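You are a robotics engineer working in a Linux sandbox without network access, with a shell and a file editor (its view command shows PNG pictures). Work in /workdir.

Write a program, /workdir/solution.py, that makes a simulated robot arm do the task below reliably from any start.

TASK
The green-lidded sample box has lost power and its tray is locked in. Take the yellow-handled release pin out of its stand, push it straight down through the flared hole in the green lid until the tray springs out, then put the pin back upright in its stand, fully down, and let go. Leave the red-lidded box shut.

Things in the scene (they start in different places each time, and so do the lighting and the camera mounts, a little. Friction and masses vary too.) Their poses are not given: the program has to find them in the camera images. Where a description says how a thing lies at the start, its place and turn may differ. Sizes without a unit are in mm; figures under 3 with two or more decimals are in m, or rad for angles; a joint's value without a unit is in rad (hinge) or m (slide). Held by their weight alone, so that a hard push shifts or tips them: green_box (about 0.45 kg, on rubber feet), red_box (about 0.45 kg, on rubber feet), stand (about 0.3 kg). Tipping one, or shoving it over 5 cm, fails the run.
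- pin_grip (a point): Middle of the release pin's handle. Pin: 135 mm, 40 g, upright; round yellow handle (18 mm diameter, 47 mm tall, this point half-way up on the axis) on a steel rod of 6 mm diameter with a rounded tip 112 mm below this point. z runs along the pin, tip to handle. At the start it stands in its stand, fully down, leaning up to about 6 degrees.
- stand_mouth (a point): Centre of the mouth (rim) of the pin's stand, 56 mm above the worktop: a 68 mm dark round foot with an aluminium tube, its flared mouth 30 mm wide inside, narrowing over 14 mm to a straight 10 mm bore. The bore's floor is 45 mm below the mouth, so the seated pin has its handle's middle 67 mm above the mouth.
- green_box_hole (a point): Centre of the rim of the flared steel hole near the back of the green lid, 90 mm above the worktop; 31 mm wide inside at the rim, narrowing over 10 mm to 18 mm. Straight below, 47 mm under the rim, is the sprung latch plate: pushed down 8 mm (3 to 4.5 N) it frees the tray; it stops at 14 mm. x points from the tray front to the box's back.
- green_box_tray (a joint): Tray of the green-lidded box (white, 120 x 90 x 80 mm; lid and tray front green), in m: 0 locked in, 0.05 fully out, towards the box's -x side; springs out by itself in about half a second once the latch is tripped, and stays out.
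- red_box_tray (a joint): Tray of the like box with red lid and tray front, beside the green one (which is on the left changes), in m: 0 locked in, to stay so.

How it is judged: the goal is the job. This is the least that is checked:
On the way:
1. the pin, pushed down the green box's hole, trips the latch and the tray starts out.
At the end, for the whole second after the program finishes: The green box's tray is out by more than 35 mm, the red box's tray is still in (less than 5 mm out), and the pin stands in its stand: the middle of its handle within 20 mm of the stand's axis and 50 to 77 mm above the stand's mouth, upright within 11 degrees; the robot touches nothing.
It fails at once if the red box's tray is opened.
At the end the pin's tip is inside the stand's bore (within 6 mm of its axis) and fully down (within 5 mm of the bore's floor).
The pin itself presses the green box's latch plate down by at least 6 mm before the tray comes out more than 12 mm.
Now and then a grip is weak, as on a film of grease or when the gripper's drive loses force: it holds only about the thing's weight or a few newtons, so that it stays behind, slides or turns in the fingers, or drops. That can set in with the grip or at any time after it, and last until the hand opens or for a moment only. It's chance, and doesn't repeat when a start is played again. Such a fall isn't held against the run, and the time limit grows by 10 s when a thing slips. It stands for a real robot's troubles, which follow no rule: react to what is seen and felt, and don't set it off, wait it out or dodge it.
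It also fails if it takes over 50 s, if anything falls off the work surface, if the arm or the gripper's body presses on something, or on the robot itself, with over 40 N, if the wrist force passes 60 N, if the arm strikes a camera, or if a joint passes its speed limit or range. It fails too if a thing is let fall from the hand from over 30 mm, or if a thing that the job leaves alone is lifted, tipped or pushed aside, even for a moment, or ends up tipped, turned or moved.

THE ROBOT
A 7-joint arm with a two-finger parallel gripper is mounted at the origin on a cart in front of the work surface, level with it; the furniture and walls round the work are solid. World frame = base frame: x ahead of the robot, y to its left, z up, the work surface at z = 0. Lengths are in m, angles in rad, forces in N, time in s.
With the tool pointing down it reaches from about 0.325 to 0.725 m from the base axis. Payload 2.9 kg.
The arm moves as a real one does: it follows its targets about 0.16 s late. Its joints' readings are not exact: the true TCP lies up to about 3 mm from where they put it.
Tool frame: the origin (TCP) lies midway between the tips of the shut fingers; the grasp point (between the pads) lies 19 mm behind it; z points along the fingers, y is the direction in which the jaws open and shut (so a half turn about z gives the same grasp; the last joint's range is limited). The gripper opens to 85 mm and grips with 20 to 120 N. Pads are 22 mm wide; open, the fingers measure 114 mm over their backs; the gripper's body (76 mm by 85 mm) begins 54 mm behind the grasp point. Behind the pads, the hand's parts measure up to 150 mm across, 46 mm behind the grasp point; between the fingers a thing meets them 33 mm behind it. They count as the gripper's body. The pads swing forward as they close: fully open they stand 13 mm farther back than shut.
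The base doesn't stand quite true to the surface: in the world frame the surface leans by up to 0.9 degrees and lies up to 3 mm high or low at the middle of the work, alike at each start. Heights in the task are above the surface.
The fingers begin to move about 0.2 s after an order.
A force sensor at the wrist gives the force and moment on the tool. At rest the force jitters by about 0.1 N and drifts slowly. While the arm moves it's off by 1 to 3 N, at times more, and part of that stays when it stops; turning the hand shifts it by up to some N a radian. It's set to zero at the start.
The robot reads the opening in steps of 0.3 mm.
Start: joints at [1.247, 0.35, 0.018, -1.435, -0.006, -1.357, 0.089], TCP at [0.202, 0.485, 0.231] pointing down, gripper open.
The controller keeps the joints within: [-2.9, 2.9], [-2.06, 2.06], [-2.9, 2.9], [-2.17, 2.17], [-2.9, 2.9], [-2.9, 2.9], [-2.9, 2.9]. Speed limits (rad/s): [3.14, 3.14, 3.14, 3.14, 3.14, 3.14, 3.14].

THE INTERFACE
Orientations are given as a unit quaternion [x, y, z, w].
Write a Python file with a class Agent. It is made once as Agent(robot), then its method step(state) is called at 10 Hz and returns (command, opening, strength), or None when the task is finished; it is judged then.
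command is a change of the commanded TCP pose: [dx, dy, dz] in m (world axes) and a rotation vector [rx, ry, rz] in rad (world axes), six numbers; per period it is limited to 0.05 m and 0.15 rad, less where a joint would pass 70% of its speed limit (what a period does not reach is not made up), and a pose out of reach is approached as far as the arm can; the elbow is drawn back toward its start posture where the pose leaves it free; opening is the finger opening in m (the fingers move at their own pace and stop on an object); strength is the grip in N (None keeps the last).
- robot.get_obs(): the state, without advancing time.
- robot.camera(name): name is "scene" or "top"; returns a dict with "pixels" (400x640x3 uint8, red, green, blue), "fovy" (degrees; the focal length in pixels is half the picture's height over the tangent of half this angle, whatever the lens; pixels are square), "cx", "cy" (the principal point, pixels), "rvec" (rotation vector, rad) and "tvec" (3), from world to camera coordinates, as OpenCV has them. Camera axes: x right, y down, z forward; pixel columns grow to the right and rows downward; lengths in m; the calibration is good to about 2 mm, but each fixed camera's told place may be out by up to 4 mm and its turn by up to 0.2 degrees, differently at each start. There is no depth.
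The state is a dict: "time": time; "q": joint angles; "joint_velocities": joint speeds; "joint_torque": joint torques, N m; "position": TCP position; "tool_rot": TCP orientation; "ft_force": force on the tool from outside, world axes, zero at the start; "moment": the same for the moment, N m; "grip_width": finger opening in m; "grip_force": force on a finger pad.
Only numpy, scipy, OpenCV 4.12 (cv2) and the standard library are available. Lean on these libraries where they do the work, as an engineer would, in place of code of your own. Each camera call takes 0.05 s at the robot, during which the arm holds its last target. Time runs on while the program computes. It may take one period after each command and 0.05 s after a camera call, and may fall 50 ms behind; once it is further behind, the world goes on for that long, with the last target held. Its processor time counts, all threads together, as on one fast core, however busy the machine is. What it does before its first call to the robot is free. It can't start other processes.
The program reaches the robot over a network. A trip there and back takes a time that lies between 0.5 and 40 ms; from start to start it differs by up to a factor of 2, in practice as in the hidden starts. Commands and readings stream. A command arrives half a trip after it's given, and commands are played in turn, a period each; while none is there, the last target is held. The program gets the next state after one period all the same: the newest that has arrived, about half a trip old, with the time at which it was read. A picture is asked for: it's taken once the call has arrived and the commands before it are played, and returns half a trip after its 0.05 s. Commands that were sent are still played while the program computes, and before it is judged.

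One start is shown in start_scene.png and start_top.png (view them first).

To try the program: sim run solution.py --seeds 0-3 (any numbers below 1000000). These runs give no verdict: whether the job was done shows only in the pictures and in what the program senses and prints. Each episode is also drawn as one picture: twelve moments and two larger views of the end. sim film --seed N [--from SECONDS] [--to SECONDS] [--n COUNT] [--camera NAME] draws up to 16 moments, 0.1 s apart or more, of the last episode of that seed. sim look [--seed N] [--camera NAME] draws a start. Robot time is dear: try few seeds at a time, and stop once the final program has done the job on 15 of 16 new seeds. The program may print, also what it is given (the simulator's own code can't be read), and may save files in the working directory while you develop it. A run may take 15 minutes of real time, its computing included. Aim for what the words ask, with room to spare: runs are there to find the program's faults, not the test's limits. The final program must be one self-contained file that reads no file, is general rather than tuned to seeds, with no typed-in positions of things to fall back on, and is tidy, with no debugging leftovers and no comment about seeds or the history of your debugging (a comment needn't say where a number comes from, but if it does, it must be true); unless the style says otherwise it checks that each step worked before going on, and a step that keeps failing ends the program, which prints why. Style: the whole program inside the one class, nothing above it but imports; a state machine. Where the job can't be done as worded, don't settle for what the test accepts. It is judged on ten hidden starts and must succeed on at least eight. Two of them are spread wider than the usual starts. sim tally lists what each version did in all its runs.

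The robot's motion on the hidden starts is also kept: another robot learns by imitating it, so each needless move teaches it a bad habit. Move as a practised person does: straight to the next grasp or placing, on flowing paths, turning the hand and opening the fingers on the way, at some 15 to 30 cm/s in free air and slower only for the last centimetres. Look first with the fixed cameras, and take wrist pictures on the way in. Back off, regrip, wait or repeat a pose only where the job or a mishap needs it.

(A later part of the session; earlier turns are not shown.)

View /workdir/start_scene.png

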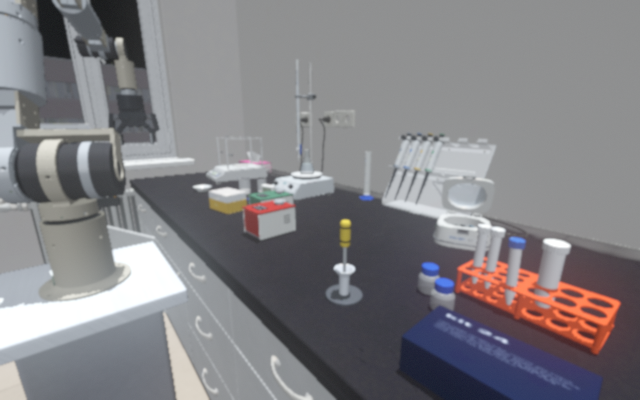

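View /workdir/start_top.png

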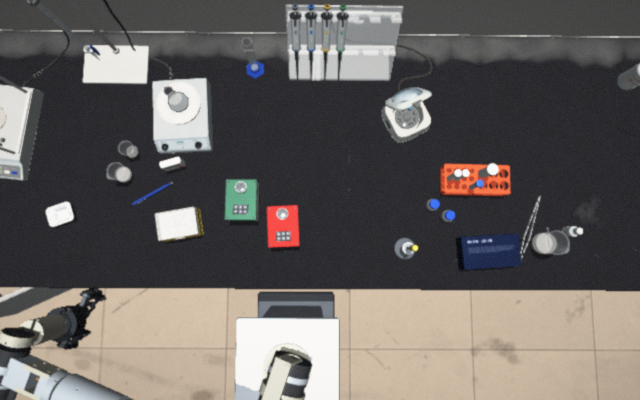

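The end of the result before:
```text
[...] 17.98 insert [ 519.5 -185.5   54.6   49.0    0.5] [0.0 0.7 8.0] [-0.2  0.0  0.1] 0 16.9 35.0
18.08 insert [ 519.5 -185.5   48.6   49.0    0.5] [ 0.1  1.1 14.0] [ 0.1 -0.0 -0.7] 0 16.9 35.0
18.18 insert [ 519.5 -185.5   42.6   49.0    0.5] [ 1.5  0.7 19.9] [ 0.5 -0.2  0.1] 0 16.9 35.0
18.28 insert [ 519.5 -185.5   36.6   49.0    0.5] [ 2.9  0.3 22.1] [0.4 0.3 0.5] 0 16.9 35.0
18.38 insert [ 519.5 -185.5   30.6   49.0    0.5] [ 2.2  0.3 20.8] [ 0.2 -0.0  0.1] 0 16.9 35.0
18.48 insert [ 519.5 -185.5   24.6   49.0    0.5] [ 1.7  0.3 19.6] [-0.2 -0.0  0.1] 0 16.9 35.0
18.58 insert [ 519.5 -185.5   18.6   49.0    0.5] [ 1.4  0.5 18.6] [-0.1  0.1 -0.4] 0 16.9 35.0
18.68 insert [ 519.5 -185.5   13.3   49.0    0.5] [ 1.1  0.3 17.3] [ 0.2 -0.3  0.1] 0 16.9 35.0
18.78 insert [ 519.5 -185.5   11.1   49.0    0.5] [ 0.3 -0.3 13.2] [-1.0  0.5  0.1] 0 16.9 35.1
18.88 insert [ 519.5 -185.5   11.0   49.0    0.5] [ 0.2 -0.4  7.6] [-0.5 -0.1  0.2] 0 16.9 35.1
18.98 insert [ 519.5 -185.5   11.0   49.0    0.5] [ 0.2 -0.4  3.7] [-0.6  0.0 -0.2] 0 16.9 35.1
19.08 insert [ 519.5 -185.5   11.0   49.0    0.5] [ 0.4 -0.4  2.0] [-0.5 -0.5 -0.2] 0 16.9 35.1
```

```bash
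cd /workdir; python3 - <<'E'
import pickle
L,P=pickle.load(open('logs/r88498.pkl','rb'))
for p in P:
    t=p[2]['time'];pre=[l for l in L if l['time']<t][-1:] 
    if pre: print(p[0],pre[0]['time'],t,pre[0]['position'][2],p[2]['position'][2])
s=open('solution.py').read()
s=s.replace('''        shot = self.robot.camera(name)
        self.read_arm(self.robot.get_obs())
''','''        """A picture with its calibration, and how far the hand has moved on since it was taken."""
        time, tcp = self.time, self.tcp
        shot = self.robot.camera(name)
        self.read_arm(self.robot.get_obs())
        moved = (self.tcp - tcp) * self.SHUTTER / max(self.time - time, self.SHUTTER)
''')
s=s.replace("eye=-rot.T @ shot[\"tvec\"],\n","eye=-rot.T @ shot[\"tvec\"], moved=moved,\n")
s=s.replace("    DT = 0.1\n","    DT, SHUTTER = 0.1, 0.05\n")
s=s.replace("self.patch(scene, self.tcp - 0.1 * fingers, right, fingers, 200, 60, 0.0005).mean(axis=2)","self.patch(scene, body, right, fingers, 200, 60, 0.0005).mean(axis=2)")
s=s.replace("        grey = self.patch(scene, body","        body = self.tcp - scene.moved - 0.1 * fingers\n        grey = self.patch(scene, body")
s=s.replace("self.handle_offset(scene, self.pose[:3] + self.PIN_MIDDLE * axis)","self.handle_offset(scene, self.pose[:3] - scene.moved + self.PIN_MIDDLE * axis)")
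s=s.replace("if self.steer(self.goal) and len(self.plan) > 6:","self.steer(self.goal)\n        if len(self.plan) > 3 and self.sink_speed == 0.0:")
s=s.replace('''over the goal; tells whether some of it is left."""''','''over the goal."""''').replace("        return len(self.plan) > 0\n","")
s=s.replace("straddling = off < 0.008 or","straddling = (off < 0.02 and len(self.plan) == 0) or off < 0.01 or")
s=s.replace("        if len(self.plan) <= 4:\n            self.begin_insert()","        if len(self.plan) <= 2:\n            self.begin_insert()")
open('solution.py','w').write(s)
E
cat solution.py devtail.py > dev.py; sim run dev.py --seeds 0-1
```

```text
survey 0.0 0.0667 0.22818921905850958 0.22822108467206087
survey 0.0 0.15 0.22818921905850958 0.22826705351821058
reach 3.4 3.4833 0.16060995292999108 0.15897099119269958
carry 5.4833 5.5583 0.13841000644674845 0.15114594284122937
carry 8.4583 8.5417 0.1395991171217937 0.1539469761336519
carry 11.5417 11.625 0.139278312124077 0.15366002535428716
carry 14.625 14.7 0.13947409064269978 0.1524747745872295
carry 17.7 17.7833 0.13969061210715986 0.1540824079605357
seed 0: ran (25.65 s, 0.05 s of it while the program computed)
  peaks (forces smoothed over 0.04 s; joint_speed as a share of its limit): {'wrist_N': 14.57, 'joint_speed': 0.23}
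  printed:
    Giving up: no progress in state 'press'
    /workdir/logs/r63135.pkl arm [-0.7  0.7  0. ] contact 0.03892560496906587 mingrip 34.7 survey:0.4/1.0 [survey 0.0] [reach 0.3] [grip 4.2] [carry 5.0] carry:0.4/-0.5 [insert 7.3] insert:-0.4/3.5 [press 8.9] [watch 9.8] tray-scene:0 tray-top:0 watch:-0.6/3.0 tray-scene:0 tray-top:0 watch:-0.2/3.0 tray-scene:0 tray-top:0 watch:-0.3/3.0 [press 10.8] [watch 11.2] tray-scene:0 tray-top:0 watch:-0.3/4.5 tray-scene:0 tray-top:0 watch:-0.3/4.5 tray-scene:0 tray-top:0 watch:-0.4/4.5 [press 12.2]
seed 1: ran (17.72 s)
  peaks (forces smoothed over 0.04 s; joint_speed as a share of its limit): {'wrist_N': 7.82, 'joint_speed': 0.23}
  printed:
    14.0 s: the tray is not seen to be out
    Done: the tray is out and the pin is back in its stand.
    /workdir/logs/r88498.pkl arm [ 5.3 -4.6  0. ] contact None mingrip 35.8 survey:8.0/-0.5 [survey 0.0] [reach 0.2] [grip 4.1] [carry 4.9] carry:0.3/-0.5 [insert 6.4] insert:0.4/1.0 [press 8.0] [watch 8.9] tray-scene:1 watch:-0.0/0.5 [carry 9.2] carry:0.2/1.0 [insert 10.8] insert:0.5/0.0 [seat 12.5] [release 12.9] release:-11.5/-2.5 tray-scene:0 tray-top:0 [stand_back 14.1] tray-top:1 [search 16.0] tray-top:1
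seed 0 drawn, picture: /workdir/pics/film_33_0.png
seed 1 drawn, picture: /workdir/pics/film_33_1.png
2 run
```

```bash
cd /workdir; python3 lg.py logs/r63135.pkl 6.5 13.5;python3 lg.py logs/r88498.pkl 2.7 14.2
cat > v4.py <<'E'
import pickle,sys,cv2,numpy as np
ims=[]
for f in sys.argv[2:]:
    L,P=pickle.load(open(f,'rb'))
    for p in P:
        if any(k in p[0] for k in sys.argv[1].split(',')):
            im=p[3]['pixels'];im=(im[110:330,170:440] if p[1]=='scene' else im[90:310,170:440]);im=cv2.resize(im,None,fx=1.5,fy=1.5,interpolation=cv2.INTER_CUBIC)
            cv2.putText(im,'%s %s %.1f'%(f[-9:-4],p[0],p[2]['time']),(5,20),0,.6,(255,0,255),2);ims.append(im)
ims=ims[:20]
while len(ims)%4: ims.append(ims[0]*0)
cv2.imwrite('pics/a.png',np.vstack([np.hstack(ims[i:i+4]) for i in range(0,len(ims),4)])[...,::-1])
E
python3 v4.py survey,watch,release logs/r88498.pkl logs/r63135.pkl
```

View /workdir/pics/a.png

```text
6.53 carry [600.2 -17.7 125.0  42.6   0.2] [-11.8 -79.7   4.7] [-0.0 -1.2 -0.4] 0 16.9 34.7
6.62 carry [606.0  11.5 125.0  42.6   0.2] [-13.2 -79.6   4.3] [ 0.0 -0.1 -0.2] 0 16.9 34.7
6.72 carry [611.9  40.8 125.0  42.6   0.2] [-15.7 -79.5   5.7] [-0.0 -0.3  0.2] 0 16.9 34.7
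6.83 carry [617.7  70.1 125.0  42.6   0.1] [-15.3 -79.4   7.0] [ 1.1 -0.5 -0.3] 0 16.9 34.7
6.92 carry [623.3  97.8 125.0  42.6   0.1] [-15.0 -77.9   7.2] [-0.5  0.2  0.4] 0 16.9 34.7
7.03 carry [627.8 120.3 125.0  42.6   0.0] [-13.7 -71.4   7.4] [ 0.4 -0.7 -0.3] 0 16.9 34.7
7.12 carry [630.7 135.0 125.0  42.6   0.0] [-11.2 -57.0   7.4] [0.0 0.4 0.6] 0 16.9 34.7
7.22 carry [632.1 141.7 125.0  42.6   0.0] [ -8.3 -35.4   7.4] [ 0.7  0.2 -0.5] 0 16.9 34.7
7.33 insert [632.4 143.2 120.0  42.6  -0.0] [ -5.3 -15.5  12.2] [0.4 0.8 0.0] 0 16.9 34.8
7.42 insert [632.4 143.2 120.0  42.6  -0.0] [-1.7 -2.3  7.7] [-0.4  0.6  0.1] 0 16.9 34.8
7.59 insert [632.4 143.2 110.0  42.6  -0.0] [-1.9 -1.2 14.1] [ 0.0 -0.2 -0.5] 0 16.9 34.7
7.69 insert [632.4 143.2  99.5  42.6  -0.0] [-0.7 -0.9 22.9] [-0.4 -0.2  0.0] 0 16.9 34.7
7.79 insert [632.4 143.2  91.8  42.6  -0.0] [ 3.1  0.5 27.3] [0.4 0.0 1.0] 0 16.9 34.7
7.89 insert [632.4 143.2  85.8  42.6  -0.0] [ 2.2  1.0 23.4] [0.2 0.0 0.0] 0 16.9 34.7
7.99 insert [632.4 143.2  79.8  42.6  -0.0] [ 1.5  0.8 20.1] [-0.8 -0.6 -0.3] 0 16.9 34.7
8.09 insert [632.4 143.2  73.8  42.6  -0.0] [ 1.2 -0.2 18.6] [-0.2  0.0  0.1] 0 16.9 34.7
8.19 insert [632.4 143.2  67.8  42.6  -0.0] [ 1.1 -0.8 18.0] [-0.2  0.0  0.1] 0 16.9 34.7
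8.29 insert [632.4 143.2  61.8  42.6  -0.0] [ 0.9 -0.6 17.8] [ 0.1 -0.4 -0.1] 0 16.9 34.7
8.39 insert [632.4 143.2  55.8  42.6  -0.0] [ 0.7 -0.3 17.6] [-0.3 -0.4  0.3] 0 16.9 34.7
8.49 insert [632.4 143.2  49.8  42.6  -0.0] [ 0.5 -0.2 17.5] [-0.2 -0.2  0.2] 0 16.9 34.7
8.59 insert [632.4 143.2  44.9  42.6  -0.0] [ 0.5 -0.1 16.3] [-0.2 -0.3 -0.4] 0 16.9 34.7
8.69 insert [632.4 143.2  42.7  42.6  -0.0] [ 0.4 -0.0 12.5] [-0.3 -0.4 -0.2] 0 16.9 34.7
8.79 insert [632.4 143.2  40.5  42.6  -0.0] [ 0.3 -0.0  9.4] [ 0.2 -0.3 -0.3] 0 16.9 34.7
8.89 press [632.4 143.2  38.3  42.6  -0.0] [ 0.3 -0.0  7.9] [-0.3 -0.4 -0.2] 0 16.9 34.7
8.99 press [632.4 143.2  36.1  42.6  -0.0] [ 0.4 -0.0  7.4] [-0.3 -0.6  0.3] 0 16.9 34.7
9.09 press [632.4 143.2  33.9  42.6  -0.0] [ 0.4 -0.0  7.3] [-0.6 -0.6  0.1] 0 16.9 34.7
9.19 press [632.4 143.2  31.7  42.6  -0.0] [ 0.4 -0.0  7.2] [-0.2 -0.7  0.1] 0 16.9 34.7
9.29 press [632.4 143.2  29.5  42.6  -0.0] [ 0.7 -0.0  8.4] [-1.0 -0.2  7.3] 0 16.9 35.5
9.39 press [632.4 143.2  27.3  42.6  -0.0] [0.8 0.0 9.2] [-1.8 -0.1  8.3] 0 16.9 35.6
9.49 press [632.4 143.2  26.9  42.6  -0.0] [0.8 0.0 7.5] [-1.7 -0.2  8.2] 0 16.9 35.6
9.59 press [632.4 143.2  26.9  42.6  -0.0] [0.8 0.0 5.3] [-1.2 -0.4  7.7] 0 16.9 35.6
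9.69 press [632.4 143.2  26.9  42.6  -0.0] [ 0.7 -0.0  3.8] [-1.1 -0.5  6.7] 0 16.9 35.4
9.79 watch [632.4 143.2  26.9  42.6  -0.0] [ 0.6 -0.0  2.7] [-0.7 -0.7  3.8] 0 16.9 35.2
9.89 watch [632.4 143.2  26.9  42.6  -0.0] [ 0.9 -0.2  1.8] [-0.5 -0.8  4.1] 0 16.9 35.2
10.13 watch [632.4 143.2  26.9  42.6  -0.0] [ 0.9 -0.2  1.7] [ 0.1 -0.7  4.2] 0 16.9 35.2
10.23 watch [632.4 143.2  26.9  42.6  -0.0] [ 0.9 -0.2  1.2] [ 0.0 -0.7  4.2] 0 16.9 35.2
10.47 watch [632.4 143.2  26.9  42.6  -0.0] [ 0.9 -0.2  1.3] [ 0.1 -0.8  4.4] 0 16.9 35.2
10.57 watch [632.4 143.2  26.9  42.6  -0.0] [ 0.9 -0.2  1.2] [-0.0 -0.7  4.4] 0 16.9 35.2
10.81 press [632.4 143.2  24.7  42.6  -0.0] [ 0.9 -0.2  3.5] [ 0.1 -0.7  4.4] 0 16.9 35.2
10.91 press [632.4 143.2  22.9  42.6  -0.0] [ 1.0 -0.2  5.3] [ 0.2 -0.7  4.4] 0 16.9 35.2
11.01 press [632.4 143.2  22.9  42.6  -0.0] [ 0.9 -0.1  4.1] [ 1.2 -0.5  4.1] 0 16.9 35.2
11.11 press [632.4 143.2  22.9  42.6  -0.0] [ 0.1 -0.2  2.5] [ 0.5 -0.6  4.3] 0 16.9 35.3
11.21 watch [632.4 143.2  22.9  42.6  -0.0] [ 0.1 -0.2  1.7] [ 0.3 -0.3  4.3] 0 16.9 35.3
11.31 watch [632.4 143.2  22.9  42.6  -0.0] [ 0.2 -0.1  1.2] [ 0.2 -0.7  4.4] 0 16.9 35.3
11.55 watch [632.4 143.2  22.9  42.6  -0.0] [ 0.2 -0.2  1.2] [ 0.2 -0.5  4.6] 0 16.9 35.3
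11.65 watch [632.4 143.2  22.9  42.6  -0.0] [ 0.2 -0.1  1.2] [ 0.1 -0.5  4.6] 0 16.9 35.3
11.89 watch [632.4 143.2  22.9  42.6  -0.0] [ 0.2 -0.1  1.2] [ 0.3 -0.7  4.5] 0 16.9 35.3
11.99 watch [632.4 143.2  22.9  42.6  -0.0] [ 0.2 -0.1  1.2] [ 0.2 -0.6  4.6] 0 16.9 35.3
12.23 press [632.4 143.2  20.7  42.6  -0.0] [ 0.2 -0.1  3.3] [ 0.1 -0.6  4.5] 0 16.9 35.3
12.33 press [632.4 143.2  18.9  42.6  -0.0] [ 0.3 -0.1  5.1] [-0.1 -0.6  4.7] 0 16.9 35.3
12.43 press [632.4 143.2  18.9  42.6  -0.0] [ 0.4 -0.2  4.6] [-0.5 -0.4  8.6] 0 16.9 35.6
12.53 press [632.4 143.2  18.9  42.6  -0.0] [ 0.5 -0.2  4.3] [-0.2 -0.2 12.4] 0 16.9 35.9
12.63 press [632.4 143.2  18.9  42.6  -0.0] [ 0.6 -0.2  4.2] [-0.6 -0.3 14.0] 0 16.9 36.2
12.73 press [632.4 143.2  18.9  42.6  -0.0] [ 0.7 -0.2  4.1] [-0.7 -0.4 14.3] 0 16.9 36.2
12.83 press [632.4 143.2  18.9  42.6  -0.0] [ 0.7 -0.2  4.1] [-0.7 -0.4 14.7] 0 16.9 36.3
12.93 press [632.4 143.2  18.9  42.6  -0.0] [ 0.7 -0.2  4.1] [-0.8 -0.3 14.7] 0 16.9 36.3
13.03 press [632.4 143.2  18.9  42.6  -0.0] [ 0.7 -0.1  4.1] [-0.7 -0.4 14.7] 0 16.9 36.3
13.13 press [632.4 143.2  18.9  42.6  -0.0] [ 0.7 -0.2  4.1] [-0.7 -0.4 14.8] 0 16.9 36.3
13.23 press [632.4 143.2  18.9  42.6  -0.0] [ 0.7 -0.1  4.1] [-0.6 -0.4 14.7] 0 16.9 36.3
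13.33 press [632.4 143.2  18.9  42.6  -0.0] [ 0.7 -0.1  4.1] [-0.7 -0.4 14.7] 0 16.9 36.3
13.43 press [632.4 143.2  18.9  42.6  -0.0] [ 0.7 -0.2  4.1] [-0.8 -0.4 14.8] 0 16.9 36.3
2.75 reach [ 507.2 -162.7  196.1   49.9    0.4] [-33.4  65.1   6.0] [ 0.3 -0.3  1.1] 58 58.2 0.0
2.85 reach [ 513.5 -176.1  190.4   49.5    0.4] [-27.6  52.5  10.4] [ 0.8 -0.3  0.1] 58 58.2 0.0
2.95 reach [ 516.4 -182.2  180.1   49.3    0.4] [-20.2  33.9  19.2] [-0.5 -0.5  0.5] 58 58.2 0.0
3.05 reach [ 517.1 -183.6  169.8   49.3    0.4] [-13.3  12.7  26.2] [ 0.3 -2.6  0.1] 58 58.2 0.0
3.15 reach [ 517.1 -183.6  154.5   49.3    0.4] [-9.1  2.5 34.2] [ 0.5 -0.4  0.5] 58 58.2 0.0
3.25 reach [ 517.1 -183.6  138.6   49.3    0.4] [-4.7 -1.9 40.9] [ 0.4  0.2 -0.7] 58 58.2 0.0
3.35 reach [ 517.1 -183.6  125.5   49.3    0.4] [ 0.7 -2.3 43.0] [-0.1 -0.7  0.3] 58 58.2 0.0
3.45 reach [ 511.8 -179.0  115.1   49.3    0.4] [ 1.7 -1.1 26.3] [0.2 0.2 0.5] 58 58.2 0.0
3.63 reach [ 513.1 -180.2  107.6   49.3    0.4] [-0.1  0.5 24.1] [ 0.5 -0.0 -0.5] 58 58.2 0.0
3.73 reach [ 515.8 -182.5  104.0   49.3    0.4] [-2.9  2.8 19.3] [ 0.4  0.3 -0.3] 58 58.2 0.0
3.83 reach [ 517.1 -183.6  104.0   49.3    0.4] [-4.0  3.6 10.9] [ 0.0  0.2 -0.6] 58 58.2 0.0
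3.93 reach [ 517.1 -183.6  104.0   49.3    0.4] [-2.7  2.3  4.8] [-0.1  0.1 -0.8] 58 58.2 0.0
4.03 reach [ 517.1 -183.6  104.0   49.3    0.4] [-1.8  0.8  1.6] [ 0.1  0.2 -0.4] 58 58.2 0.0
4.13 grip [ 517.1 -183.6  104.0   49.3    0.4] [-1.0  0.1  0.5] [ 0.3  0.1 -0.2] 0 58.2 0.0
4.23 grip [ 517.1 -183.6  104.0   49.3    0.4] [-0.3 -0.3 -0.1] [ 0.3 -0.1 -0.2] 0 58.2 0.0
4.33 grip [ 517.1 -183.6  104.0   49.3    0.4] [ 0.1 -0.4 -0.8] [0.1 0.1 0.2] 0 58.2 0.0
4.43 grip [ 517.1 -183.6  104.0   49.3    0.4] [-0.4 -0.4 -2.0] [ 0.1 -0.1 -0.1] 0 48.7 0.0
4.53 grip [ 517.1 -183.6  104.0   49.3    0.4] [-0.7 -0.3 -2.7] [ 0.1 -0.1 -0.4] 0 33.9 0.0
4.63 grip [ 517.1 -183.6  104.0   49.3    0.4] [-0.4 -0.4 -1.7] [ 0.4 -0.1 -0.1] 0 18.7 0.0
4.73 grip [ 516.7 -183.9  103.0   49.0    0.5] [0.0 0.0 0.0] [ 0.2 -0.0 -0.4] 0 16.9 35.8
4.83 grip [ 516.5 -184.2   11.4   49.0    0.5] [ 0.1  0.0 -0.4] [ 0.2  0.1 -0.2] 0 16.9 35.8
4.93 carry [ 516.5 -184.2   15.8   49.0    0.5] [ 0.2 -0.0 -4.5] [ 0.1 -0.0 -0.3] 0 16.9 35.8
5.03 carry [ 516.5 -184.2   25.4   49.0    0.5] [  0.5  -0.1 -13.2] [ 0.0 -0.1 -0.4] 0 16.9 35.8
5.13 carry [ 516.5 -184.2   40.1   49.0    0.5] [  0.4  -0.1 -25.7] [ 0.9  0.0 -0.3] 0 16.9 35.8
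5.23 carry [ 516.5 -184.2   58.2   49.0    0.5] [ -2.8   0.8 -39.2] [ 0.4  0.9 -1.8] 0 16.9 35.8
5.33 carry [ 517.2 -182.9   77.3   49.0    0.5] [ -2.8  -0.7 -46.9] [-0.3 -0.2 -0.9] 0 16.9 35.8
5.43 carry [ 520.0 -177.4   95.3   49.0    0.5] [ -4.0  -6.2 -36.5] [ 0.3 -0.3 -1.3] 0 16.9 35.8
5.61 carry [ 526.3 -165.5  110.1   49.0    0.4] [ -9.4 -17.6 -38.2] [-0.1  0.1 -0.8] 0 16.9 35.8
5.71 carry [ 535.9 -147.0  119.6   49.0    0.4] [-18.1 -33.3 -35.2] [-0.3 -0.4 -1.6] 0 16.9 35.8
5.81 carry [ 547.6 -124.4  124.0   49.0    0.3] [-26.2 -50.1 -25.0] [-0.5 -1.1 -0.5] 0 16.9 35.8
5.91 carry [ 560.1 -100.5  125.0   49.0    0.2] [-31.4 -61.0 -13.8] [-0.7  0.1 -0.4] 0 16.9 35.8
6.01 carry [571.9 -77.8 125.0  49.0   0.1] [-33.2 -65.0  -4.8] [-0.3 -0.4 -0.1] 0 16.9 35.8
6.11 carry [581.5 -59.4 125.0  49.0   0.1] [-30.4 -61.9   2.7] [0.0 0.7 0.2] 0 16.9 35.8
6.21 carry [587.7 -47.4 125.0  49.0   0.0] [-25.0 -51.0   4.8] [0.0 0.4 0.2] 0 16.9 35.8
6.31 carry [590.5 -42.0 125.0  49.0   0.0] [-17.1 -34.4   5.5] [ 0.5 -0.1 -0.8] 0 16.9 35.8
6.41 insert [591.2 -40.7 120.0  49.0   0.0] [ -9.0 -14.5  10.6] [0.9 2.9 0.2] 0 16.9 35.9
6.51 insert [591.2 -40.7 120.0  49.0   0.0] [-2.3 -2.6  6.6] [ 0.7 -0.7 -0.3] 0 16.9 35.9
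6.69 insert [591.2 -40.7 110.0  49.0   0.0] [-1.9 -1.1 13.6] [-0.4 -0.0  0.0] 0 16.9 35.8
6.79 insert [591.2 -40.7  99.5  49.0   0.0] [-0.2 -0.5 22.8] [-0.7  0.1 -0.4] 0 16.9 35.8
6.89 insert [591.2 -40.7  91.8  49.0   0.0] [ 3.7  0.0 27.5] [ 0.0 -0.2  0.5] 0 16.9 35.8
6.99 insert [591.2 -40.7  85.8  49.0   0.0] [ 2.8  0.5 24.1] [ 0.0  0.0 -0.4] 0 16.9 35.8
7.09 insert [591.2 -40.7  79.8  49.0   0.0] [ 1.8  1.0 20.7] [-0.1  0.3 -0.1] 0 16.9 35.8
7.19 insert [591.2 -40.7  73.8  49.0   0.0] [ 1.3  0.5 19.1] [-0.2  0.3 -0.2] 0 16.9 35.8
7.29 insert [591.2 -40.7  67.8  49.0   0.0] [ 1.0  0.2 18.5] [-0.0 -0.5  0.0] 0 16.9 35.8
7.39 insert [591.2 -40.7  61.8  49.0   0.0] [ 0.9  0.0 18.2] [-0.2 -0.4  0.1] 0 16.9 35.8
7.49 insert [591.2 -40.7  55.8  49.0   0.0] [ 0.7 -0.1 18.0] [-0.0 -0.0  0.5] 0 16.9 35.8
7.59 insert [591.2 -40.7  49.8  49.0   0.0] [ 0.6 -0.1 18.0] [-0.1  0.0 -0.0] 0 16.9 35.8
7.69 insert [591.2 -40.7  44.9  49.0   0.0] [ 0.6 -0.2 16.8] [ 0.0 -0.3  0.2] 0 16.9 35.8
7.79 insert [591.2 -40.7  42.7  49.0   0.0] [ 0.5 -0.2 13.0] [-0.2 -0.3  0.6] 0 16.9 35.8
7.89 insert [591.2 -40.7  40.5  49.0   0.0] [ 0.4 -0.1  9.8] [ 0.1  0.0 -0.2] 0 16.9 35.8
7.99 press [591.2 -40.7  38.3  49.0   0.0] [ 0.4 -0.1  8.2] [0.2 0.0 0.6] 0 16.9 35.8
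8.09 press [591.2 -40.7  36.1  49.0   0.0] [ 0.5 -0.1  7.7] [-0.0  0.1  0.3] 0 16.9 35.8
8.19 press [591.2 -40.7  33.9  49.0   0.0] [ 0.6 -0.1  7.5] [0.1 0.4 0.1] 0 16.9 35.8
8.29 press [591.2 -40.7  31.7  49.0   0.0] [ 0.6 -0.2  7.7] [-0.2  0.4  4.2] 0 16.9 36.3
8.39 press [591.2 -40.7  29.5  49.0   0.0] [ 1.0 -0.3  9.0] [-1.1  0.4  8.4] 0 16.9 36.8
8.49 press [591.2 -40.7  28.4  49.0   0.0] [ 1.1 -0.3  8.1] [-1.0  0.7  8.1] 0 16.9 36.8
8.59 press [591.2 -40.7  28.4  49.0   0.0] [ 1.1 -0.3  6.0] [-1.2  0.7  8.0] 0 16.9 36.8
8.69 press [591.2 -40.7  28.4  49.0   0.0] [ 1.0 -0.3  4.2] [-1.1  0.4  7.3] 0 16.9 36.8
8.79 press [591.2 -40.7  28.4  49.0   0.0] [ 1.0 -0.3  3.2] [-0.6  0.6  6.0] 0 16.9 36.6
8.89 watch [591.2 -40.7  28.4  49.0   0.0] [ 0.9 -0.3  2.4] [-0.3  0.1  4.0] 0 16.9 36.3
8.99 watch [591.2 -40.7  29.5  49.0   0.0] [ 1.1 -0.4  0.7] [-0.2  0.3  4.2] 0 16.9 36.3
9.18 carry [591.2 -40.7  33.9  49.0   0.0] [ 1.1 -0.3 -3.8] [ 0.3 -0.1  4.2] 0 16.9 36.3
9.28 carry [591.2 -40.7  43.5  49.0   0.0] [  1.1  -0.3 -13.5] [ 0.0 -0.1  4.2] 0 16.9 36.3
9.38 carry [591.2 -40.7  58.4  49.0   0.0] [  0.7  -0.3 -28.4] [ 1.3 -0.6  4.4] 0 16.9 36.2
9.47 carry [591.2 -40.7  76.7  49.0   0.0] [ -2.6   0.2 -43.7] [ 0.5 -0.1  2.1] 0 16.9 36.2
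9.57 carry [591.2 -40.7  95.0  49.0   0.0] [ -2.7   0.3 -50.2] [0.1 0.9 0.2] 0 16.9 35.8
9.68 carry [590.5 -42.0 109.9  49.0   0.0] [ -0.7   1.5 -36.3] [ 0.6 -0.0 -0.3] 0 16.9 35.8
9.85 carry [587.7 -47.4 119.5  49.0   0.0] [  2.6   6.9 -33.1] [ 0.1 -0.1  0.3] 0 16.9 35.8
9.95 carry [581.5 -59.4 124.0  49.0   0.0] [  8.6  18.3 -25.5] [ 0.2  0.3 -0.4] 0 16.9 35.8
10.05 carry [571.9 -77.8 125.0  49.0   0.0] [ 17.3  33.5 -14.3] [1.3 0.9 1.2] 0 16.9 35.8
10.15 carry [ 560.1 -100.4  125.0   49.0    0.0] [25.6 48.5 -5.8] [0.2 0.4 0.7] 0 16.9 35.8
10.25 carry [ 547.7 -124.4  125.0   49.0    0.0] [34.6 58.3  1.3] [0.6 1.1 2.1] 0 16.9 35.8
10.35 carry [ 535.9 -147.0  125.0   49.0    0.0] [34.9 61.1  3.0] [ 0.6 -0.1  0.6] 0 16.9 35.8
10.45 carry [ 526.4 -165.4  125.0   49.0    0.0] [32.7 57.3  3.7] [0.2 0.2 1.3] 0 16.9 35.8
10.55 carry [ 520.1 -177.4  125.0   49.0    0.0] [27.1 46.3  4.0] [-0.0 -0.8 -0.4] 0 16.9 35.8
10.65 carry [ 517.3 -182.8  125.0   49.0    0.0] [18.7 29.4  4.1] [ 0.3 -0.1 -0.3] 0 16.9 35.8
10.75 insert [ 516.6 -184.1  120.0   49.0   -0.0] [8.3 9.3 9.3] [-0.4 -0.5 -0.1] 0 16.9 35.8
10.85 insert [ 516.6 -184.1  120.0   49.0   -0.0] [2.0 1.0 5.7] [-0.6  0.1  1.0] 0 16.9 35.8
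11.03 insert [ 516.6 -184.1  110.0   49.0   -0.0] [ 2.3  3.7 13.2] [0.0 0.2 0.8] 0 16.9 35.9
11.13 insert [ 516.6 -184.1   96.0   49.0   -0.0] [ 2.7  4.8 25.8] [0.2 0.1 0.0] 0 16.9 35.9
11.23 insert [ 516.6 -184.1   81.5   49.0   -0.0] [ 2.6  3.5 36.5] [0.0 0.1 0.1] 0 16.9 35.9
11.33 insert [ 516.6 -184.1   69.7   49.0   -0.0] [ 2.3  1.3 39.9] [0.1 0.7 0.3] 0 16.9 35.9
11.43 insert [ 516.6 -184.1   60.8   49.0   -0.0] [ 1.4  0.4 35.0] [-0.4 -0.6 -1.2] 0 16.9 35.9
11.53 insert [ 516.6 -184.1   54.8   49.0   -0.0] [ 0.8 -0.8 27.9] [ 0.1 -0.7 -0.5] 0 16.9 35.9
11.63 insert [ 516.6 -184.1   48.8   49.0   -0.0] [ 0.1 -1.7 22.4] [-0.4  0.0 -0.2] 0 16.9 35.9
11.73 insert [ 516.6 -184.1   42.8   49.0   -0.0] [-0.3 -2.7 19.7] [ 0.3 -0.1 -0.1] 0 16.9 35.9
11.83 insert [ 516.6 -184.1   36.8   49.0   -0.0] [-0.6 -3.7 18.7] [-0.1 -0.6  0.8] 0 16.9 35.9
11.93 insert [ 516.6 -184.1   30.8   49.0   -0.0] [-0.5 -3.0 18.3] [0.4 0.0 0.5] 0 16.9 35.9
12.03 insert [ 516.6 -184.1   24.8   49.0   -0.0] [-0.3 -2.4 18.1] [0.5 0.0 0.3] 0 16.9 35.9
12.13 insert [ 516.6 -184.1   18.8   49.0   -0.0] [-0.3 -1.5 18.0] [-0.2  0.3  0.1] 0 16.9 35.9
12.23 insert [ 516.6 -184.1   13.4   49.0   -0.0] [ 0.1 -1.0 17.4] [-0.1  0.8  0.5] 0 16.9 35.9
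12.33 insert [ 516.6 -184.1   11.2   49.0   -0.0] [ 0.2 -0.9 13.5] [ 0.5 -0.2  0.2] 0 16.9 35.9
12.43 insert [ 516.6 -184.1    8.8   49.0   -0.0] [ 0.3 -0.4 10.3] [-0.0 -0.2  0.4] 0 16.9 35.9
12.53 seat [ 516.6 -184.1    7.7   49.0   -0.0] [0.5 0.2 7.4] [-0.0  0.2  0.5] 0 16.9 35.9
12.63 seat [ 516.6 -184.1    6.6   49.0   -0.0] [0.6 0.6 5.6] [-0.2  0.3  0.6] 0 16.9 35.8
12.73 seat [ 516.6 -184.1    5.5   49.0   -0.0] [0.5 0.9 4.7] [-0.6 -0.1  0.7] 0 16.9 35.8
12.83 seat [ 516.3 -184.5  101.9   49.0   -0.0] [ 0.5  0.8 -0.0] [-1.3  0.5  4.9] 56 16.9 36.4
12.93 release [ 516.3 -184.5  101.9   49.0   -0.0] [ 0.7  0.7 -0.3] [-1.9  0.9  8.1] 56 16.9 36.9
13.03 release [ 516.3 -184.5  103.5   49.0   -0.0] [ 0.7  0.8 -1.8] [-2.1  0.7  8.3] 56 16.9 36.9
13.13 release [ 516.3 -184.5  109.8   49.0   -0.0] [ 0.8  1.3 -8.6] [-1.5  0.9  0.8] 56 26.7 0.0
13.23 release [ 516.3 -184.5  122.3   49.0   -0.0] [  0.3   1.6 -21.1] [0.3 0.4 0.1] 56 41.6 0.0
13.33 release [ 516.3 -184.5  139.4   49.0   -0.0] [ -2.7   1.9 -37.3] [-0.8  1.3 -0.5] 56 55.2 0.0
13.43 release [ 516.3 -184.5  156.6   49.0   -0.0] [ -2.1   0.9 -44.8] [-0.2  0.2 -0.1] 56 56.1 0.0
13.53 release [ 516.3 -184.5  169.1   49.0   -0.0] [ -0.8   0.4 -42.3] [-0.0  0.3  0.1] 56 56.1 0.0
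13.63 release [ 516.3 -184.5  175.4   49.0   -0.0] [ -0.3   0.1 -32.4] [ 0.4 -0.1  0.4] 56 56.1 0.0
13.73 release [ 516.3 -184.5  176.9   49.0   -0.0] [ -0.1   0.1 -19.5] [0.2 0.3 0.8] 56 56.1 0.0
13.83 release [ 516.3 -184.5  176.9   49.0   -0.0] [ 0.1 -0.0 -1.3] [0.6 0.1 0.5] 56 56.1 0.0
14.09 stand_back [ 516.3 -184.5  176.9   49.0   -0.0] [0.0 0.0 0.1] [0.1 0.3 0.7] 56 56.1 0.0
14.19 stand_back [ 516.3 -184.5  176.9   49.0   -0.0] [ 0.1 -0.0  0.6] [0.3 0.2 0.8] 56 56.1 0.0
```

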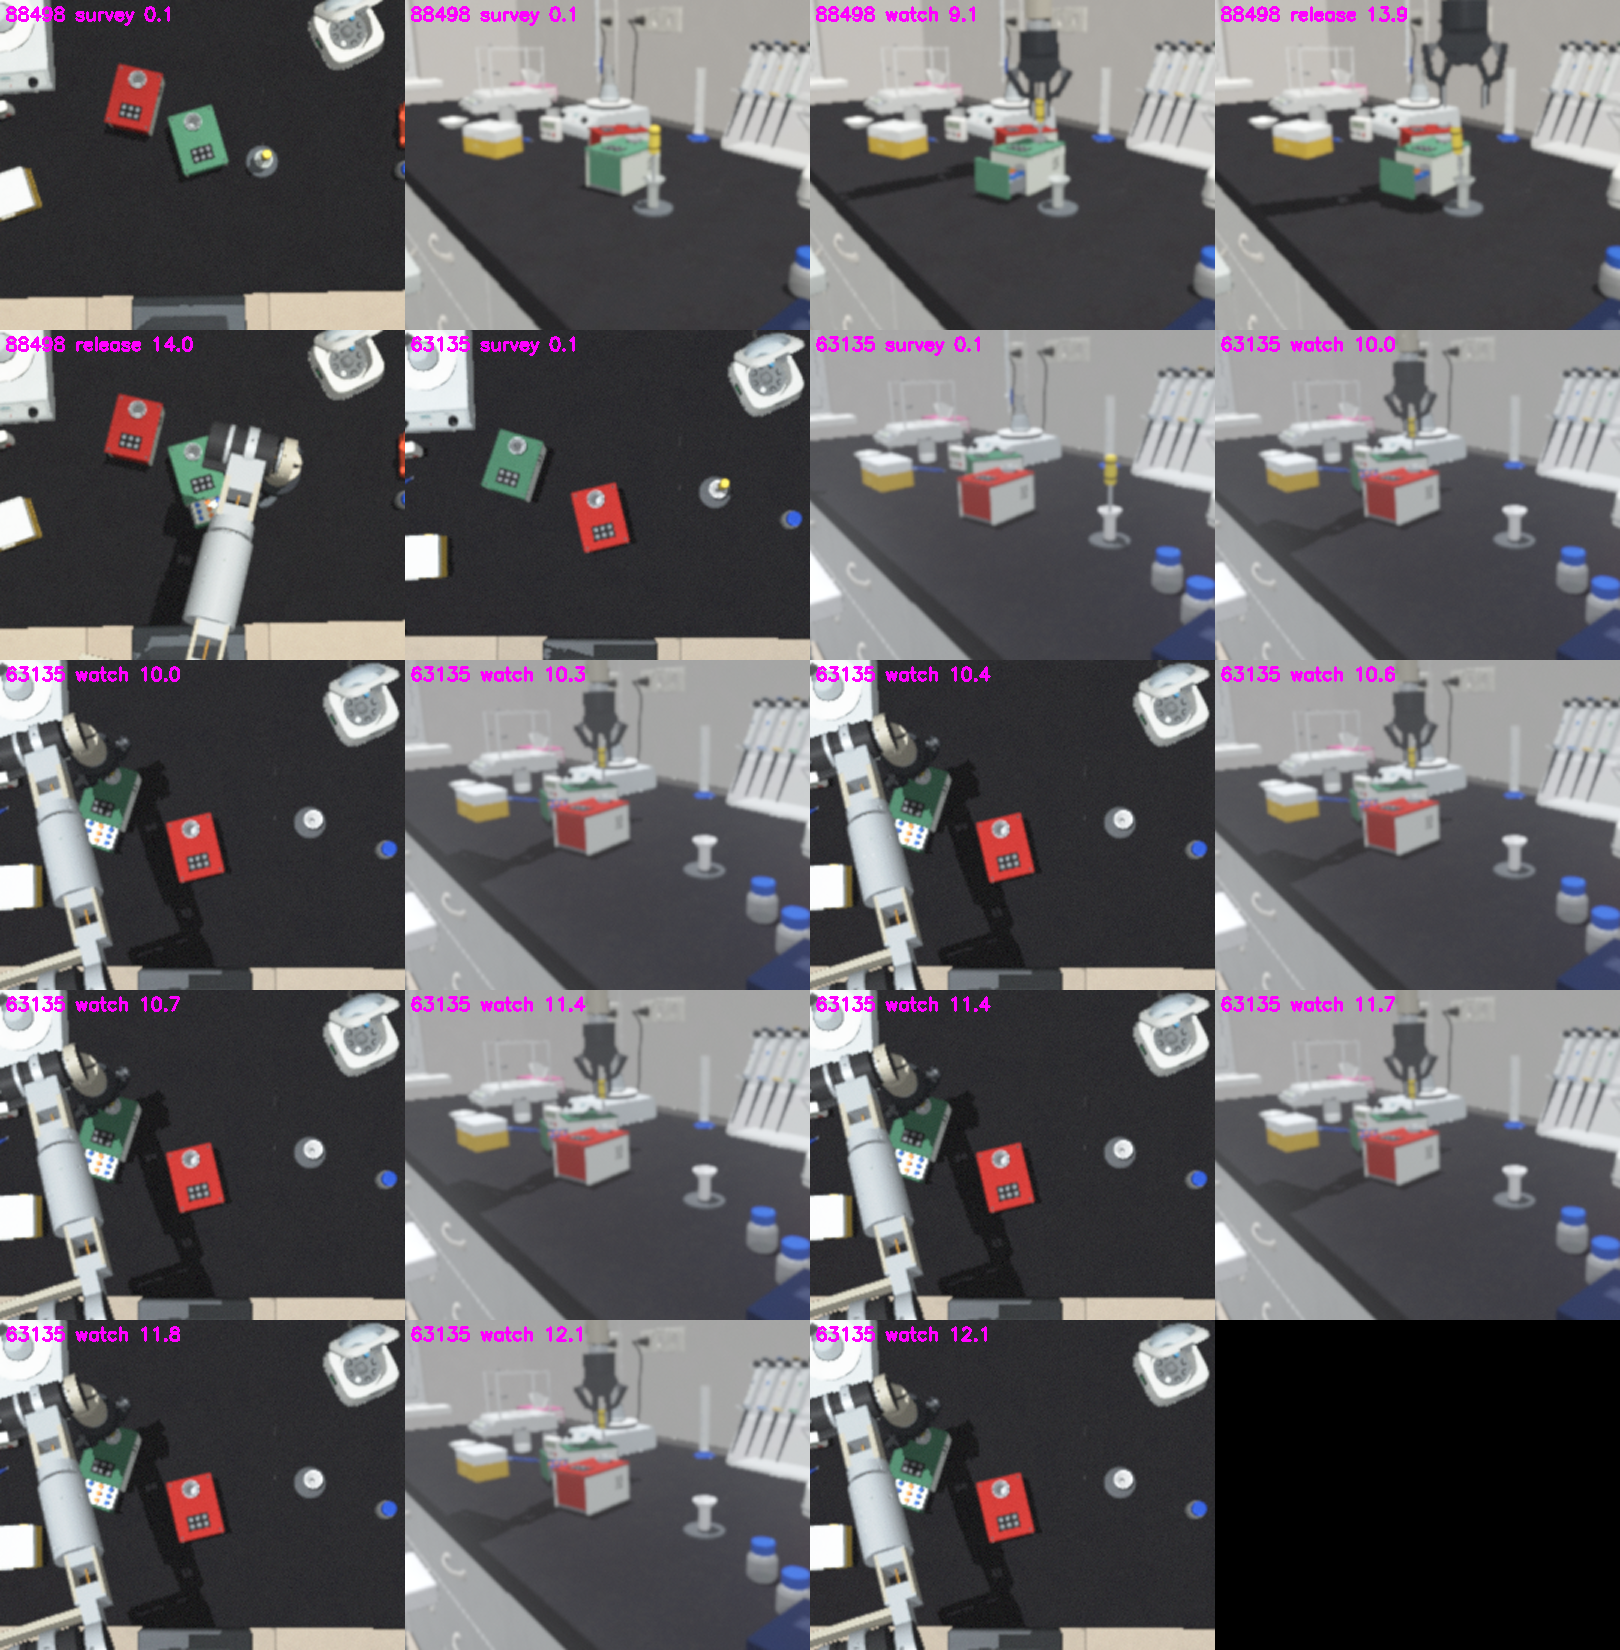

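```bash
cd /workdir; python3 - <<'E'
s=open('solution.py').read()
def rep(a,b):
    global s
    assert s.count(a)==1,(s.count(a),a); s=s.replace(a,b)
i=s.index('    def is_hidden(');j=s.index('    def find_pin(')
s=s[:i]+'''    def is_hidden(self, view, points):
        """For each of the points, whether the arm stands between it and the camera."""
        _, _, shoulder, elbow, forearm, wrist, _, tcp = self.kinematics(self.q)[0][[0, 0, 1, 2, 3, 4, 5, 7]]
        hand = tcp - 0.3128 * self.rot.apply(self.Z)
        limbs = [(shoulder, elbow, 0.08), (forearm, wrist, 0.052), (2 * wrist - hand, hand, 0.065),
                 (hand, 0.3 * hand + 0.7 * tcp, 0.06)]
        rays = view.eye - points
        rays /= np.linalg.norm(rays, axis=-1, keepdims=True)
        hidden = np.zeros(points.shape[:-1], bool)
        for start, end, radius in limbs:
            for centre in np.linspace(start, end, 10):
                hidden |= np.linalg.norm(np.cross(centre - points, rays), axis=-1) < radius
        return hidden

    def tray_from_above(self, top):
        """Whether the bright tray lies over the worktop before the box; None if that is hidden."""
        out, across = np.meshgrid(self.TRAY_OUT + np.array([-0.004, -0.001, 0.002]), np.linspace(-0.03, 0.03, 15))
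        points = self.before_box(out, across, 0.045 + 0 * out)
        visible = ~self.is_hidden(top, points)
        if visible.mean() < 0.25:
            return None
        gain = (self.sample(top, points) - self.sample(self.first["top"], points)).max(axis=2)
        return bool(np.mean(gain[visible] > 35) > 0.6)

    def tray_from_aside(self, scene):
        """Whether the tray's green front has come out, clear of where it was."""
        far = -np.sign(np.cross(self.Z, self.green.back) @ (scene.eye - self.green.centre))
        out, z = np.meshgrid(self.TRAY_OUT + np.linspace(0.0, 0.02, 11), np.linspace(0.02, 0.07, 11))
        for side in (far, -far):
            points = self.before_box(out, side * 0.04 + 0 * out, z)
            before = self.greenness(self.sample(self.first["scene"], points))
            if np.mean(before > 12) < 0.1:
                return bool(np.mean(self.greenness(self.sample(scene, points)) - before > 14) > 0.15)
        return False

    def before_box(self, out, across, z):
        box = self.green
        front = box.centre * [1, 1, 0] - self.LID_HALF[0] * box.back
        return front + np.stack([out, across, z], axis=-1) @ [-box.back, np.cross(self.Z, box.back), self.Z]

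'''+s[j:]
rep("_, _, shoulder, elbow, forearm, wrist, _, tcp = self.kinematics(self.q)[0][[0, 0, 1, 2, 3, 4, 5, 7]]\n        hand = tcp - 0.3128 * self.rot.apply(self.Z)","_, shoulder, elbow, forearm, wrist, hand, _, tcp = self.kinematics(self.q)[0]")
rep("    LATCH_STROKE =","    TRAY_OUT = 0.036\n    LATCH_STROKE =")
rep('self.tray_is_out(scene, 0.02) or self.tray_is_out(self.look("top"), 0.02)','bool(self.tray_from_aside(scene) or self.tray_from_above(self.look("top")))')
rep('elif self.tray_is_out(scene, 0.036) or self.tray_is_out(self.look("top"), 0.036):','elif self.tray_seen or self.tray_from_aside(scene) or self.tray_from_above(self.look("top")):')
rep('''        if not self.is_hidden(top, self.green.centre):
            self.green = self.find_box(top, self.greenness) or self.green
            self.pressed = self.tray_seen = self.tray_is_out(top, 0.02)
''','''        tray_out = self.tray_seen or self.tray_from_aside(scene) or self.tray_from_above(top)
        if tray_out is not None:
            self.pressed = self.tray_seen = tray_out
''')
rep('''        if found is None:
            if self.ticks >= 3 and self.may_retry("cannot see the pin"):''','''        if found is None or (found.socket is self.stand and self.pressed and not self.tray_seen):
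            if self.ticks >= 3 and self.may_retry("cannot see the " + ("tray" if found else "pin")):''')
rep('''        elif self.pose[2] < self.depth_z + 0.004 and self.aim[2] < self.depth_z + 0.0005:
''','''        elif self.aim[2] < self.depth_z + 0.0005 and (self.pose[2] < self.depth_z + 0.004
                                                      or push[2] > self.STOP_FORCE - 3.0):
''')
rep('''            self.check_slide(self.look("scene"))
            return
''','''            self.check_slide(self.look("scene"))
            tip_z = self.pose[2]
''')
rep("35.0, 0.056, 0.032","35.0, 0.050, 0.032")
rep("if height < 0.012 and off < 0.0025 and self.aim[2]","if height < 0.016 and off < 0.004 and len(self.plan) == 0 and self.aim[2]")
open('solution.py','w').write(s)
s=open('devtail.py').read()
rep('''    def tray_is_out(s,v,d):
        r=super().tray_is_out(v,d);s.notes.append('tray-%s:%d'%(v.name,r));return r
''','''    def tray_from_above(s,v):
        r=super().tray_from_above(v);s.notes.append('T:%s'%r);return r
    def tray_from_aside(s,v):
        r=super().tray_from_aside(v);s.notes.append('S:%s'%r);return r
''')
open('devtail.py','w').write(s)
E
cat > rep.py <<'E'
import pickle,sys,numpy as np,cv2
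from solution import Agent
def load(f):
    L,P=pickle.load(open(f,'rb'))
    class R:
        i=-1
        def camera(s,n): s.i+=1;return P[s.i][3]
        def get_obs(s): return P[s.i][2]
    r=R();a=Agent(r);a.step(L[0]);return a,r,L,P
if __name__=='__main__':
  ims=[]
  for f in sys.argv[1:]:
    a,r,L,P=load(f);out=[]
    while r.i<len(P)-1:
        p=P[r.i+1];v=a.look(p[1])
        out.append('%s/%s:%s'%(p[0],p[1][0],a.tray_from_above(v) if p[1]=='top' else a.tray_from_aside(v)))
        if p[1]=='top':
            g=np.stack(np.meshgrid(np.arange(.3,.8,.002),np.arange(-.4,.4,.002),[.045],indexing='ij'),-1)[:,:,0]
            im=a.sample(v,g);im[a.is_hidden(v,g),0]+=70;ims.append(im[::-1,::-1].clip(0,255))
    print(f,' '.join(out))
  ims=ims[:12]
  while len(ims)%4: ims.append(ims[0]*0)
  cv2.imwrite('pics/a.png',np.vstack([np.hstack(ims[i:i+4]) for i in range(0,len(ims),4)])[...,::-1])
E
python3 rep.py logs/r88498.pkl logs/r63135.pkl
```

View /workdir/pics/a.png

```text
logs/r88498.pkl reach/s:False carry/s:False insert/s:False watch/s:True carry/s:True insert/s:True release/s:True release/t:None search/t:True search/s:True search/t:True search/s:True
logs/r63135.pkl reach/s:False carry/s:False insert/s:False watch/s:True watch/t:None watch/s:True watch/t:None watch/s:True watch/t:None watch/s:True watch/t:None watch/s:True watch/t:None watch/s:True watch/t:None
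[ WARN:0@2.064] global loadsave.cpp:1063 imwrite_ Unsupported depth image for selected encoder is fallbacked to CV_8U.
```

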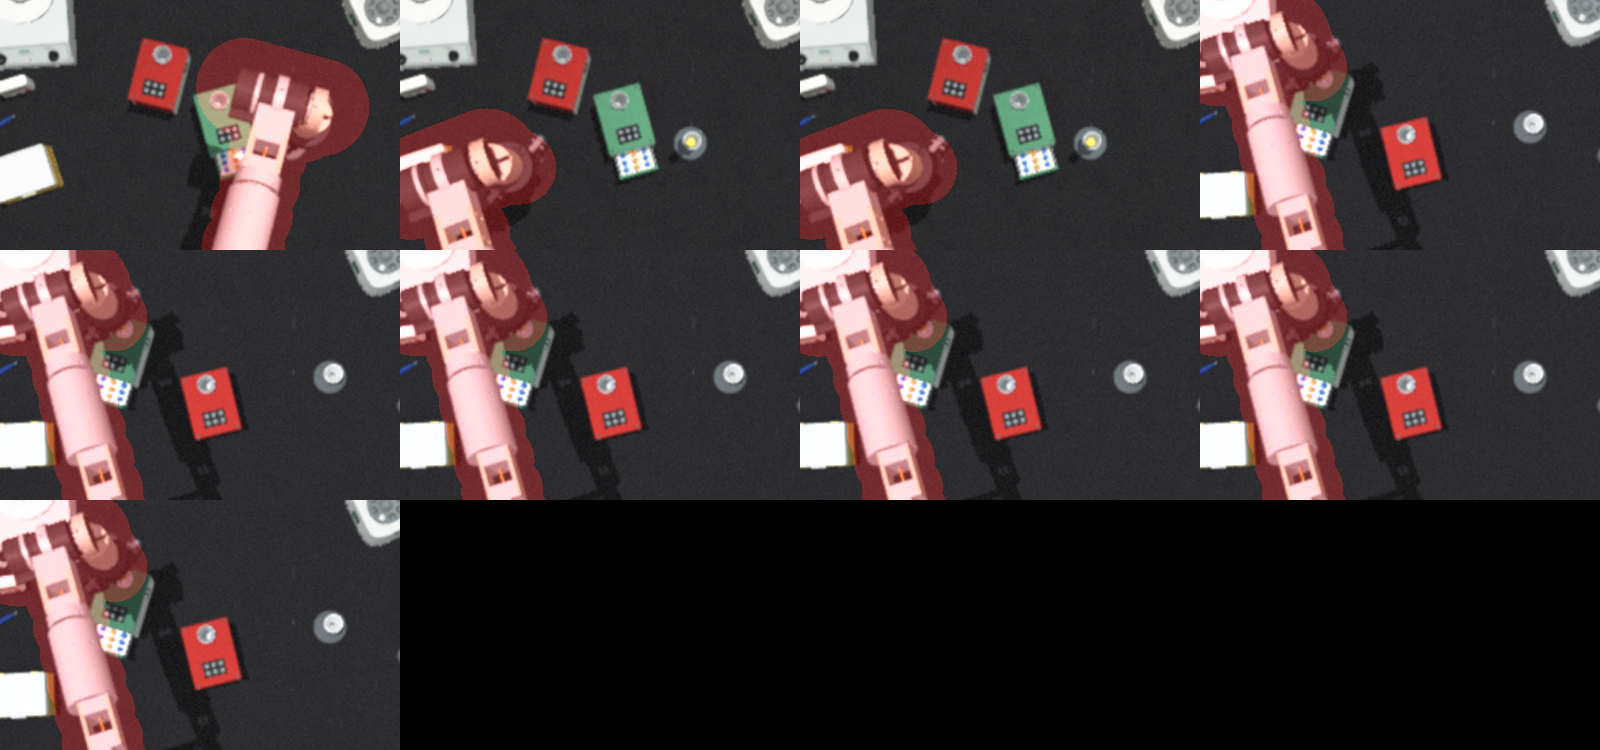

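```bash
cd /workdir; python3 - <<'E'
s=open('solution.py').read()
def rep(a,b):
    global s
    assert s.count(a)==1,(s.count(a),a); s=s.replace(a,b)
rep("(forearm, wrist, 0.052), (2 * wrist - hand, hand, 0.065)","(forearm, wrist, 0.043), (2 * wrist - hand, hand, 0.055)")
rep("np.linspace(start, end, 10)","np.linspace(start, end, 16)")
rep('''            before = self.greenness(self.sample(self.first["scene"], points))
            if np.mean(before > 12) < 0.1:
                return bool(np.mean(self.greenness(self.sample(scene, points)) - before > 14) > 0.15)
''','''            before, now = (self.greenness(self.sample(view, points)) for view in (self.first["scene"], scene))
            if np.mean(before > 10) < 0.1:
                return bool(np.mean((now > 10) & (now > before + 10)) > 0.15)
''')
open('solution.py','w').write(s)
E
python3 rep.py logs/r88498.pkl logs/r63135.pkl 2>/dev/null; cat solution.py devtail.py > dev.py; sim run dev.py --seeds 2-9 | grep -v drawn
```

```text
logs/r88498.pkl reach/s:False carry/s:False insert/s:False watch/s:True carry/s:True insert/s:True release/s:True release/t:None search/t:True search/s:True search/t:True search/s:True
logs/r63135.pkl reach/s:False carry/s:False insert/s:False watch/s:True watch/t:True watch/s:True watch/t:True watch/s:True watch/t:True watch/s:True watch/t:True watch/s:True watch/t:True watch/s:True watch/t:True
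seed 2: ran (17.32 s)
  peaks (forces smoothed over 0.04 s; joint_speed as a share of its limit): {'wrist_N': 8.06, 'joint_speed': 0.25}
  printed:
    Done: the tray is out and the pin is back in its stand.
    /workdir/logs/r80785.pkl arm [-0.3  0.4  0. ] contact None mingrip 10.8 survey:-4.3/-4.0 [survey 0.0] [reach 0.2] [grip 4.5] [carry 5.2] carry:0.5/1.5 [insert 7.8] insert:-2.8/4.0 [press 9.1] [watch 10.0] S:True watch:-2.9/5.5 [carry 10.3] carry:-3.0/4.5 [insert 13.0] insert:0.4/3.5 [seat 14.5] [release 15.0] release:-6.4/-4.0
seed 3: ran (16.29 s, 0.05 s of it while the program computed)
  peaks (forces smoothed over 0.04 s; joint_speed as a share of its limit): {'wrist_N': 7.33, 'joint_speed': 0.31}
  printed:
    Done: the tray is out and the pin is back in its stand.
    /workdir/logs/r29530.pkl arm [-0.6  0.5  0. ] contact None mingrip 7.3 survey:-3.9/2.0 [survey 0.0] [reach 0.3] [grip 4.1] [carry 4.8] carry:0.5/-1.5 [insert 6.4] insert:1.1/-1.0 [press 7.8] [watch 8.7] S:True watch:1.2/-0.5 [carry 9.0] carry:1.2/-1.0 [insert 10.7] insert:0.1/-1.5 [seat 12.4] [release 14.0] release:-5.0/-5.0
seed 4: ran (17.03 s)
  peaks (forces smoothed over 0.04 s; joint_speed as a share of its limit): {'wrist_N': 8.08, 'joint_speed': 0.26}
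  printed:
    Done: the tray is out and the pin is back in its stand.
    /workdir/logs/r06552.pkl arm [ 3.8 -3.6  0. ] contact None mingrip 34.6 survey:1.9/2.5 [survey 0.0] [reach 0.2] [grip 4.2] [carry 4.9] carry:0.1/-2.0 [insert 7.4] insert:-1.4/0.5 [press 8.8] [watch 9.8] S:True watch:-0.7/1.0 [carry 10.1] carry:-1.0/-1.0 [insert 12.7] insert:0.4/0.5 [seat 14.3] [release 14.7] release:-9.4/-3.5
seed 5: ran (14.95 s, 0.05 s of it while the program computed)
  peaks (forces smoothed over 0.04 s; joint_speed as a share of its limit): {'wrist_N': 7.72, 'joint_speed': 0.22}
  printed:
    Done: the tray is out and the pin is back in its stand.
    /workdir/logs/r03574.pkl arm [ 1.  -1.1  0. ] contact None mingrip 35.6 survey:0.4/0.5 [survey 0.0] [reach 0.3] [grip 4.2] [carry 4.9] carry:0.5/-3.5 [insert 6.5] insert:0.3/-1.0 [press 7.8] [watch 8.7] S:True watch:0.2/-1.0 [carry 9.0] carry:0.4/-1.0 [insert 10.7] insert:0.7/-2.0 [seat 12.4] [release 12.7] release:-9.1/-2.5
seed 6: ran (18.07 s, 0.06 s of it while the program computed)
  peaks (forces smoothed over 0.04 s; joint_speed as a share of its limit): {'wrist_N': 7.6, 'joint_speed': 0.32}
  printed:
    Done: the tray is out and the pin is back in its stand.
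    /workdir/logs/r97591.pkl arm [-0.9  1.2  0. ] contact None mingrip 35.3 survey:-3.1/4.5 [survey 0.0] [reach 0.3] [grip 4.8] [carry 5.5] carry:0.8/-1.0 [insert 8.2] insert:-1.7/-0.0 [press 9.6] [watch 10.5] S:True watch:-1.7/0.5 [carry 10.8] carry:-1.7/-1.5 [insert 13.7] insert:0.5/0.0 [seat 15.4] [release 15.8] release:-6.2/-4.5
seed 7: ran (14.96 s, 0.07 s of it while the program computed)
  peaks (forces smoothed over 0.04 s; joint_speed as a share of its limit): {'wrist_N': 9.23, 'joint_speed': 0.26}
  printed:
    Done: the tray is out and the pin is back in its stand.
    /workdir/logs/r36354.pkl arm [ 0.4 -0.3  0. ] contact None mingrip 35.8 survey:-1.3/-0.5 [survey 0.0] [reach 0.3] [grip 4.1] [carry 4.8] carry:0.3/-1.0 [insert 6.4] insert:0.8/0.5 [press 7.7] [watch 8.6] S:True watch:0.9/0.5 [carry 8.9] carry:0.9/0.0 [insert 10.6] insert:0.3/0.0 [seat 12.3] [release 12.7] release:-7.1/-4.0
seed 8: ran (18.43 s)
  peaks (forces smoothed over 0.04 s; joint_speed as a share of its limit): {'wrist_N': 9.08, 'joint_speed': 0.34}
  printed:
    Done: the tray is out and the pin is back in its stand.
    /workdir/logs/r74097.pkl arm [ 0.7 -1.   0. ] contact None mingrip 34.9 survey:-0.6/4.5 [survey 0.0] [reach 0.2] [grip 4.7] [carry 5.4] carry:0.9/-2.0 [insert 8.5] insert:-0.6/-1.0 [press 9.8] [watch 10.7] S:True watch:-0.1/-1.5 [carry 11.0] carry:-0.2/-2.0 [insert 14.2] insert:0.6/-1.0 [seat 15.8] [release 16.2] release:-6.3/-5.5
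seed 9: ran (15.17 s, 0.05 s of it while the program computed)
  peaks (forces smoothed over 0.04 s; joint_speed as a share of its limit): {'wrist_N': 7.51, 'joint_speed': 0.23}
  printed:
    Done: the tray is out and the pin is back in its stand.
    /workdir/logs/r54909.pkl arm [-0.6  0.8  0. ] contact None mingrip 35.1 survey:-4.3/1.0 [survey 0.0] [reach 0.3] [grip 4.3] [carry 5.0] carry:0.4/-1.5 [insert 6.6] insert:-0.4/2.5 [press 7.9] [watch 8.8] S:True watch:-0.5/1.5 [carry 9.1] carry:-0.9/-0.0 [insert 10.8] insert:0.4/1.5 [seat 12.5] [release 12.9] release:-6.4/-3.5
8 run
```

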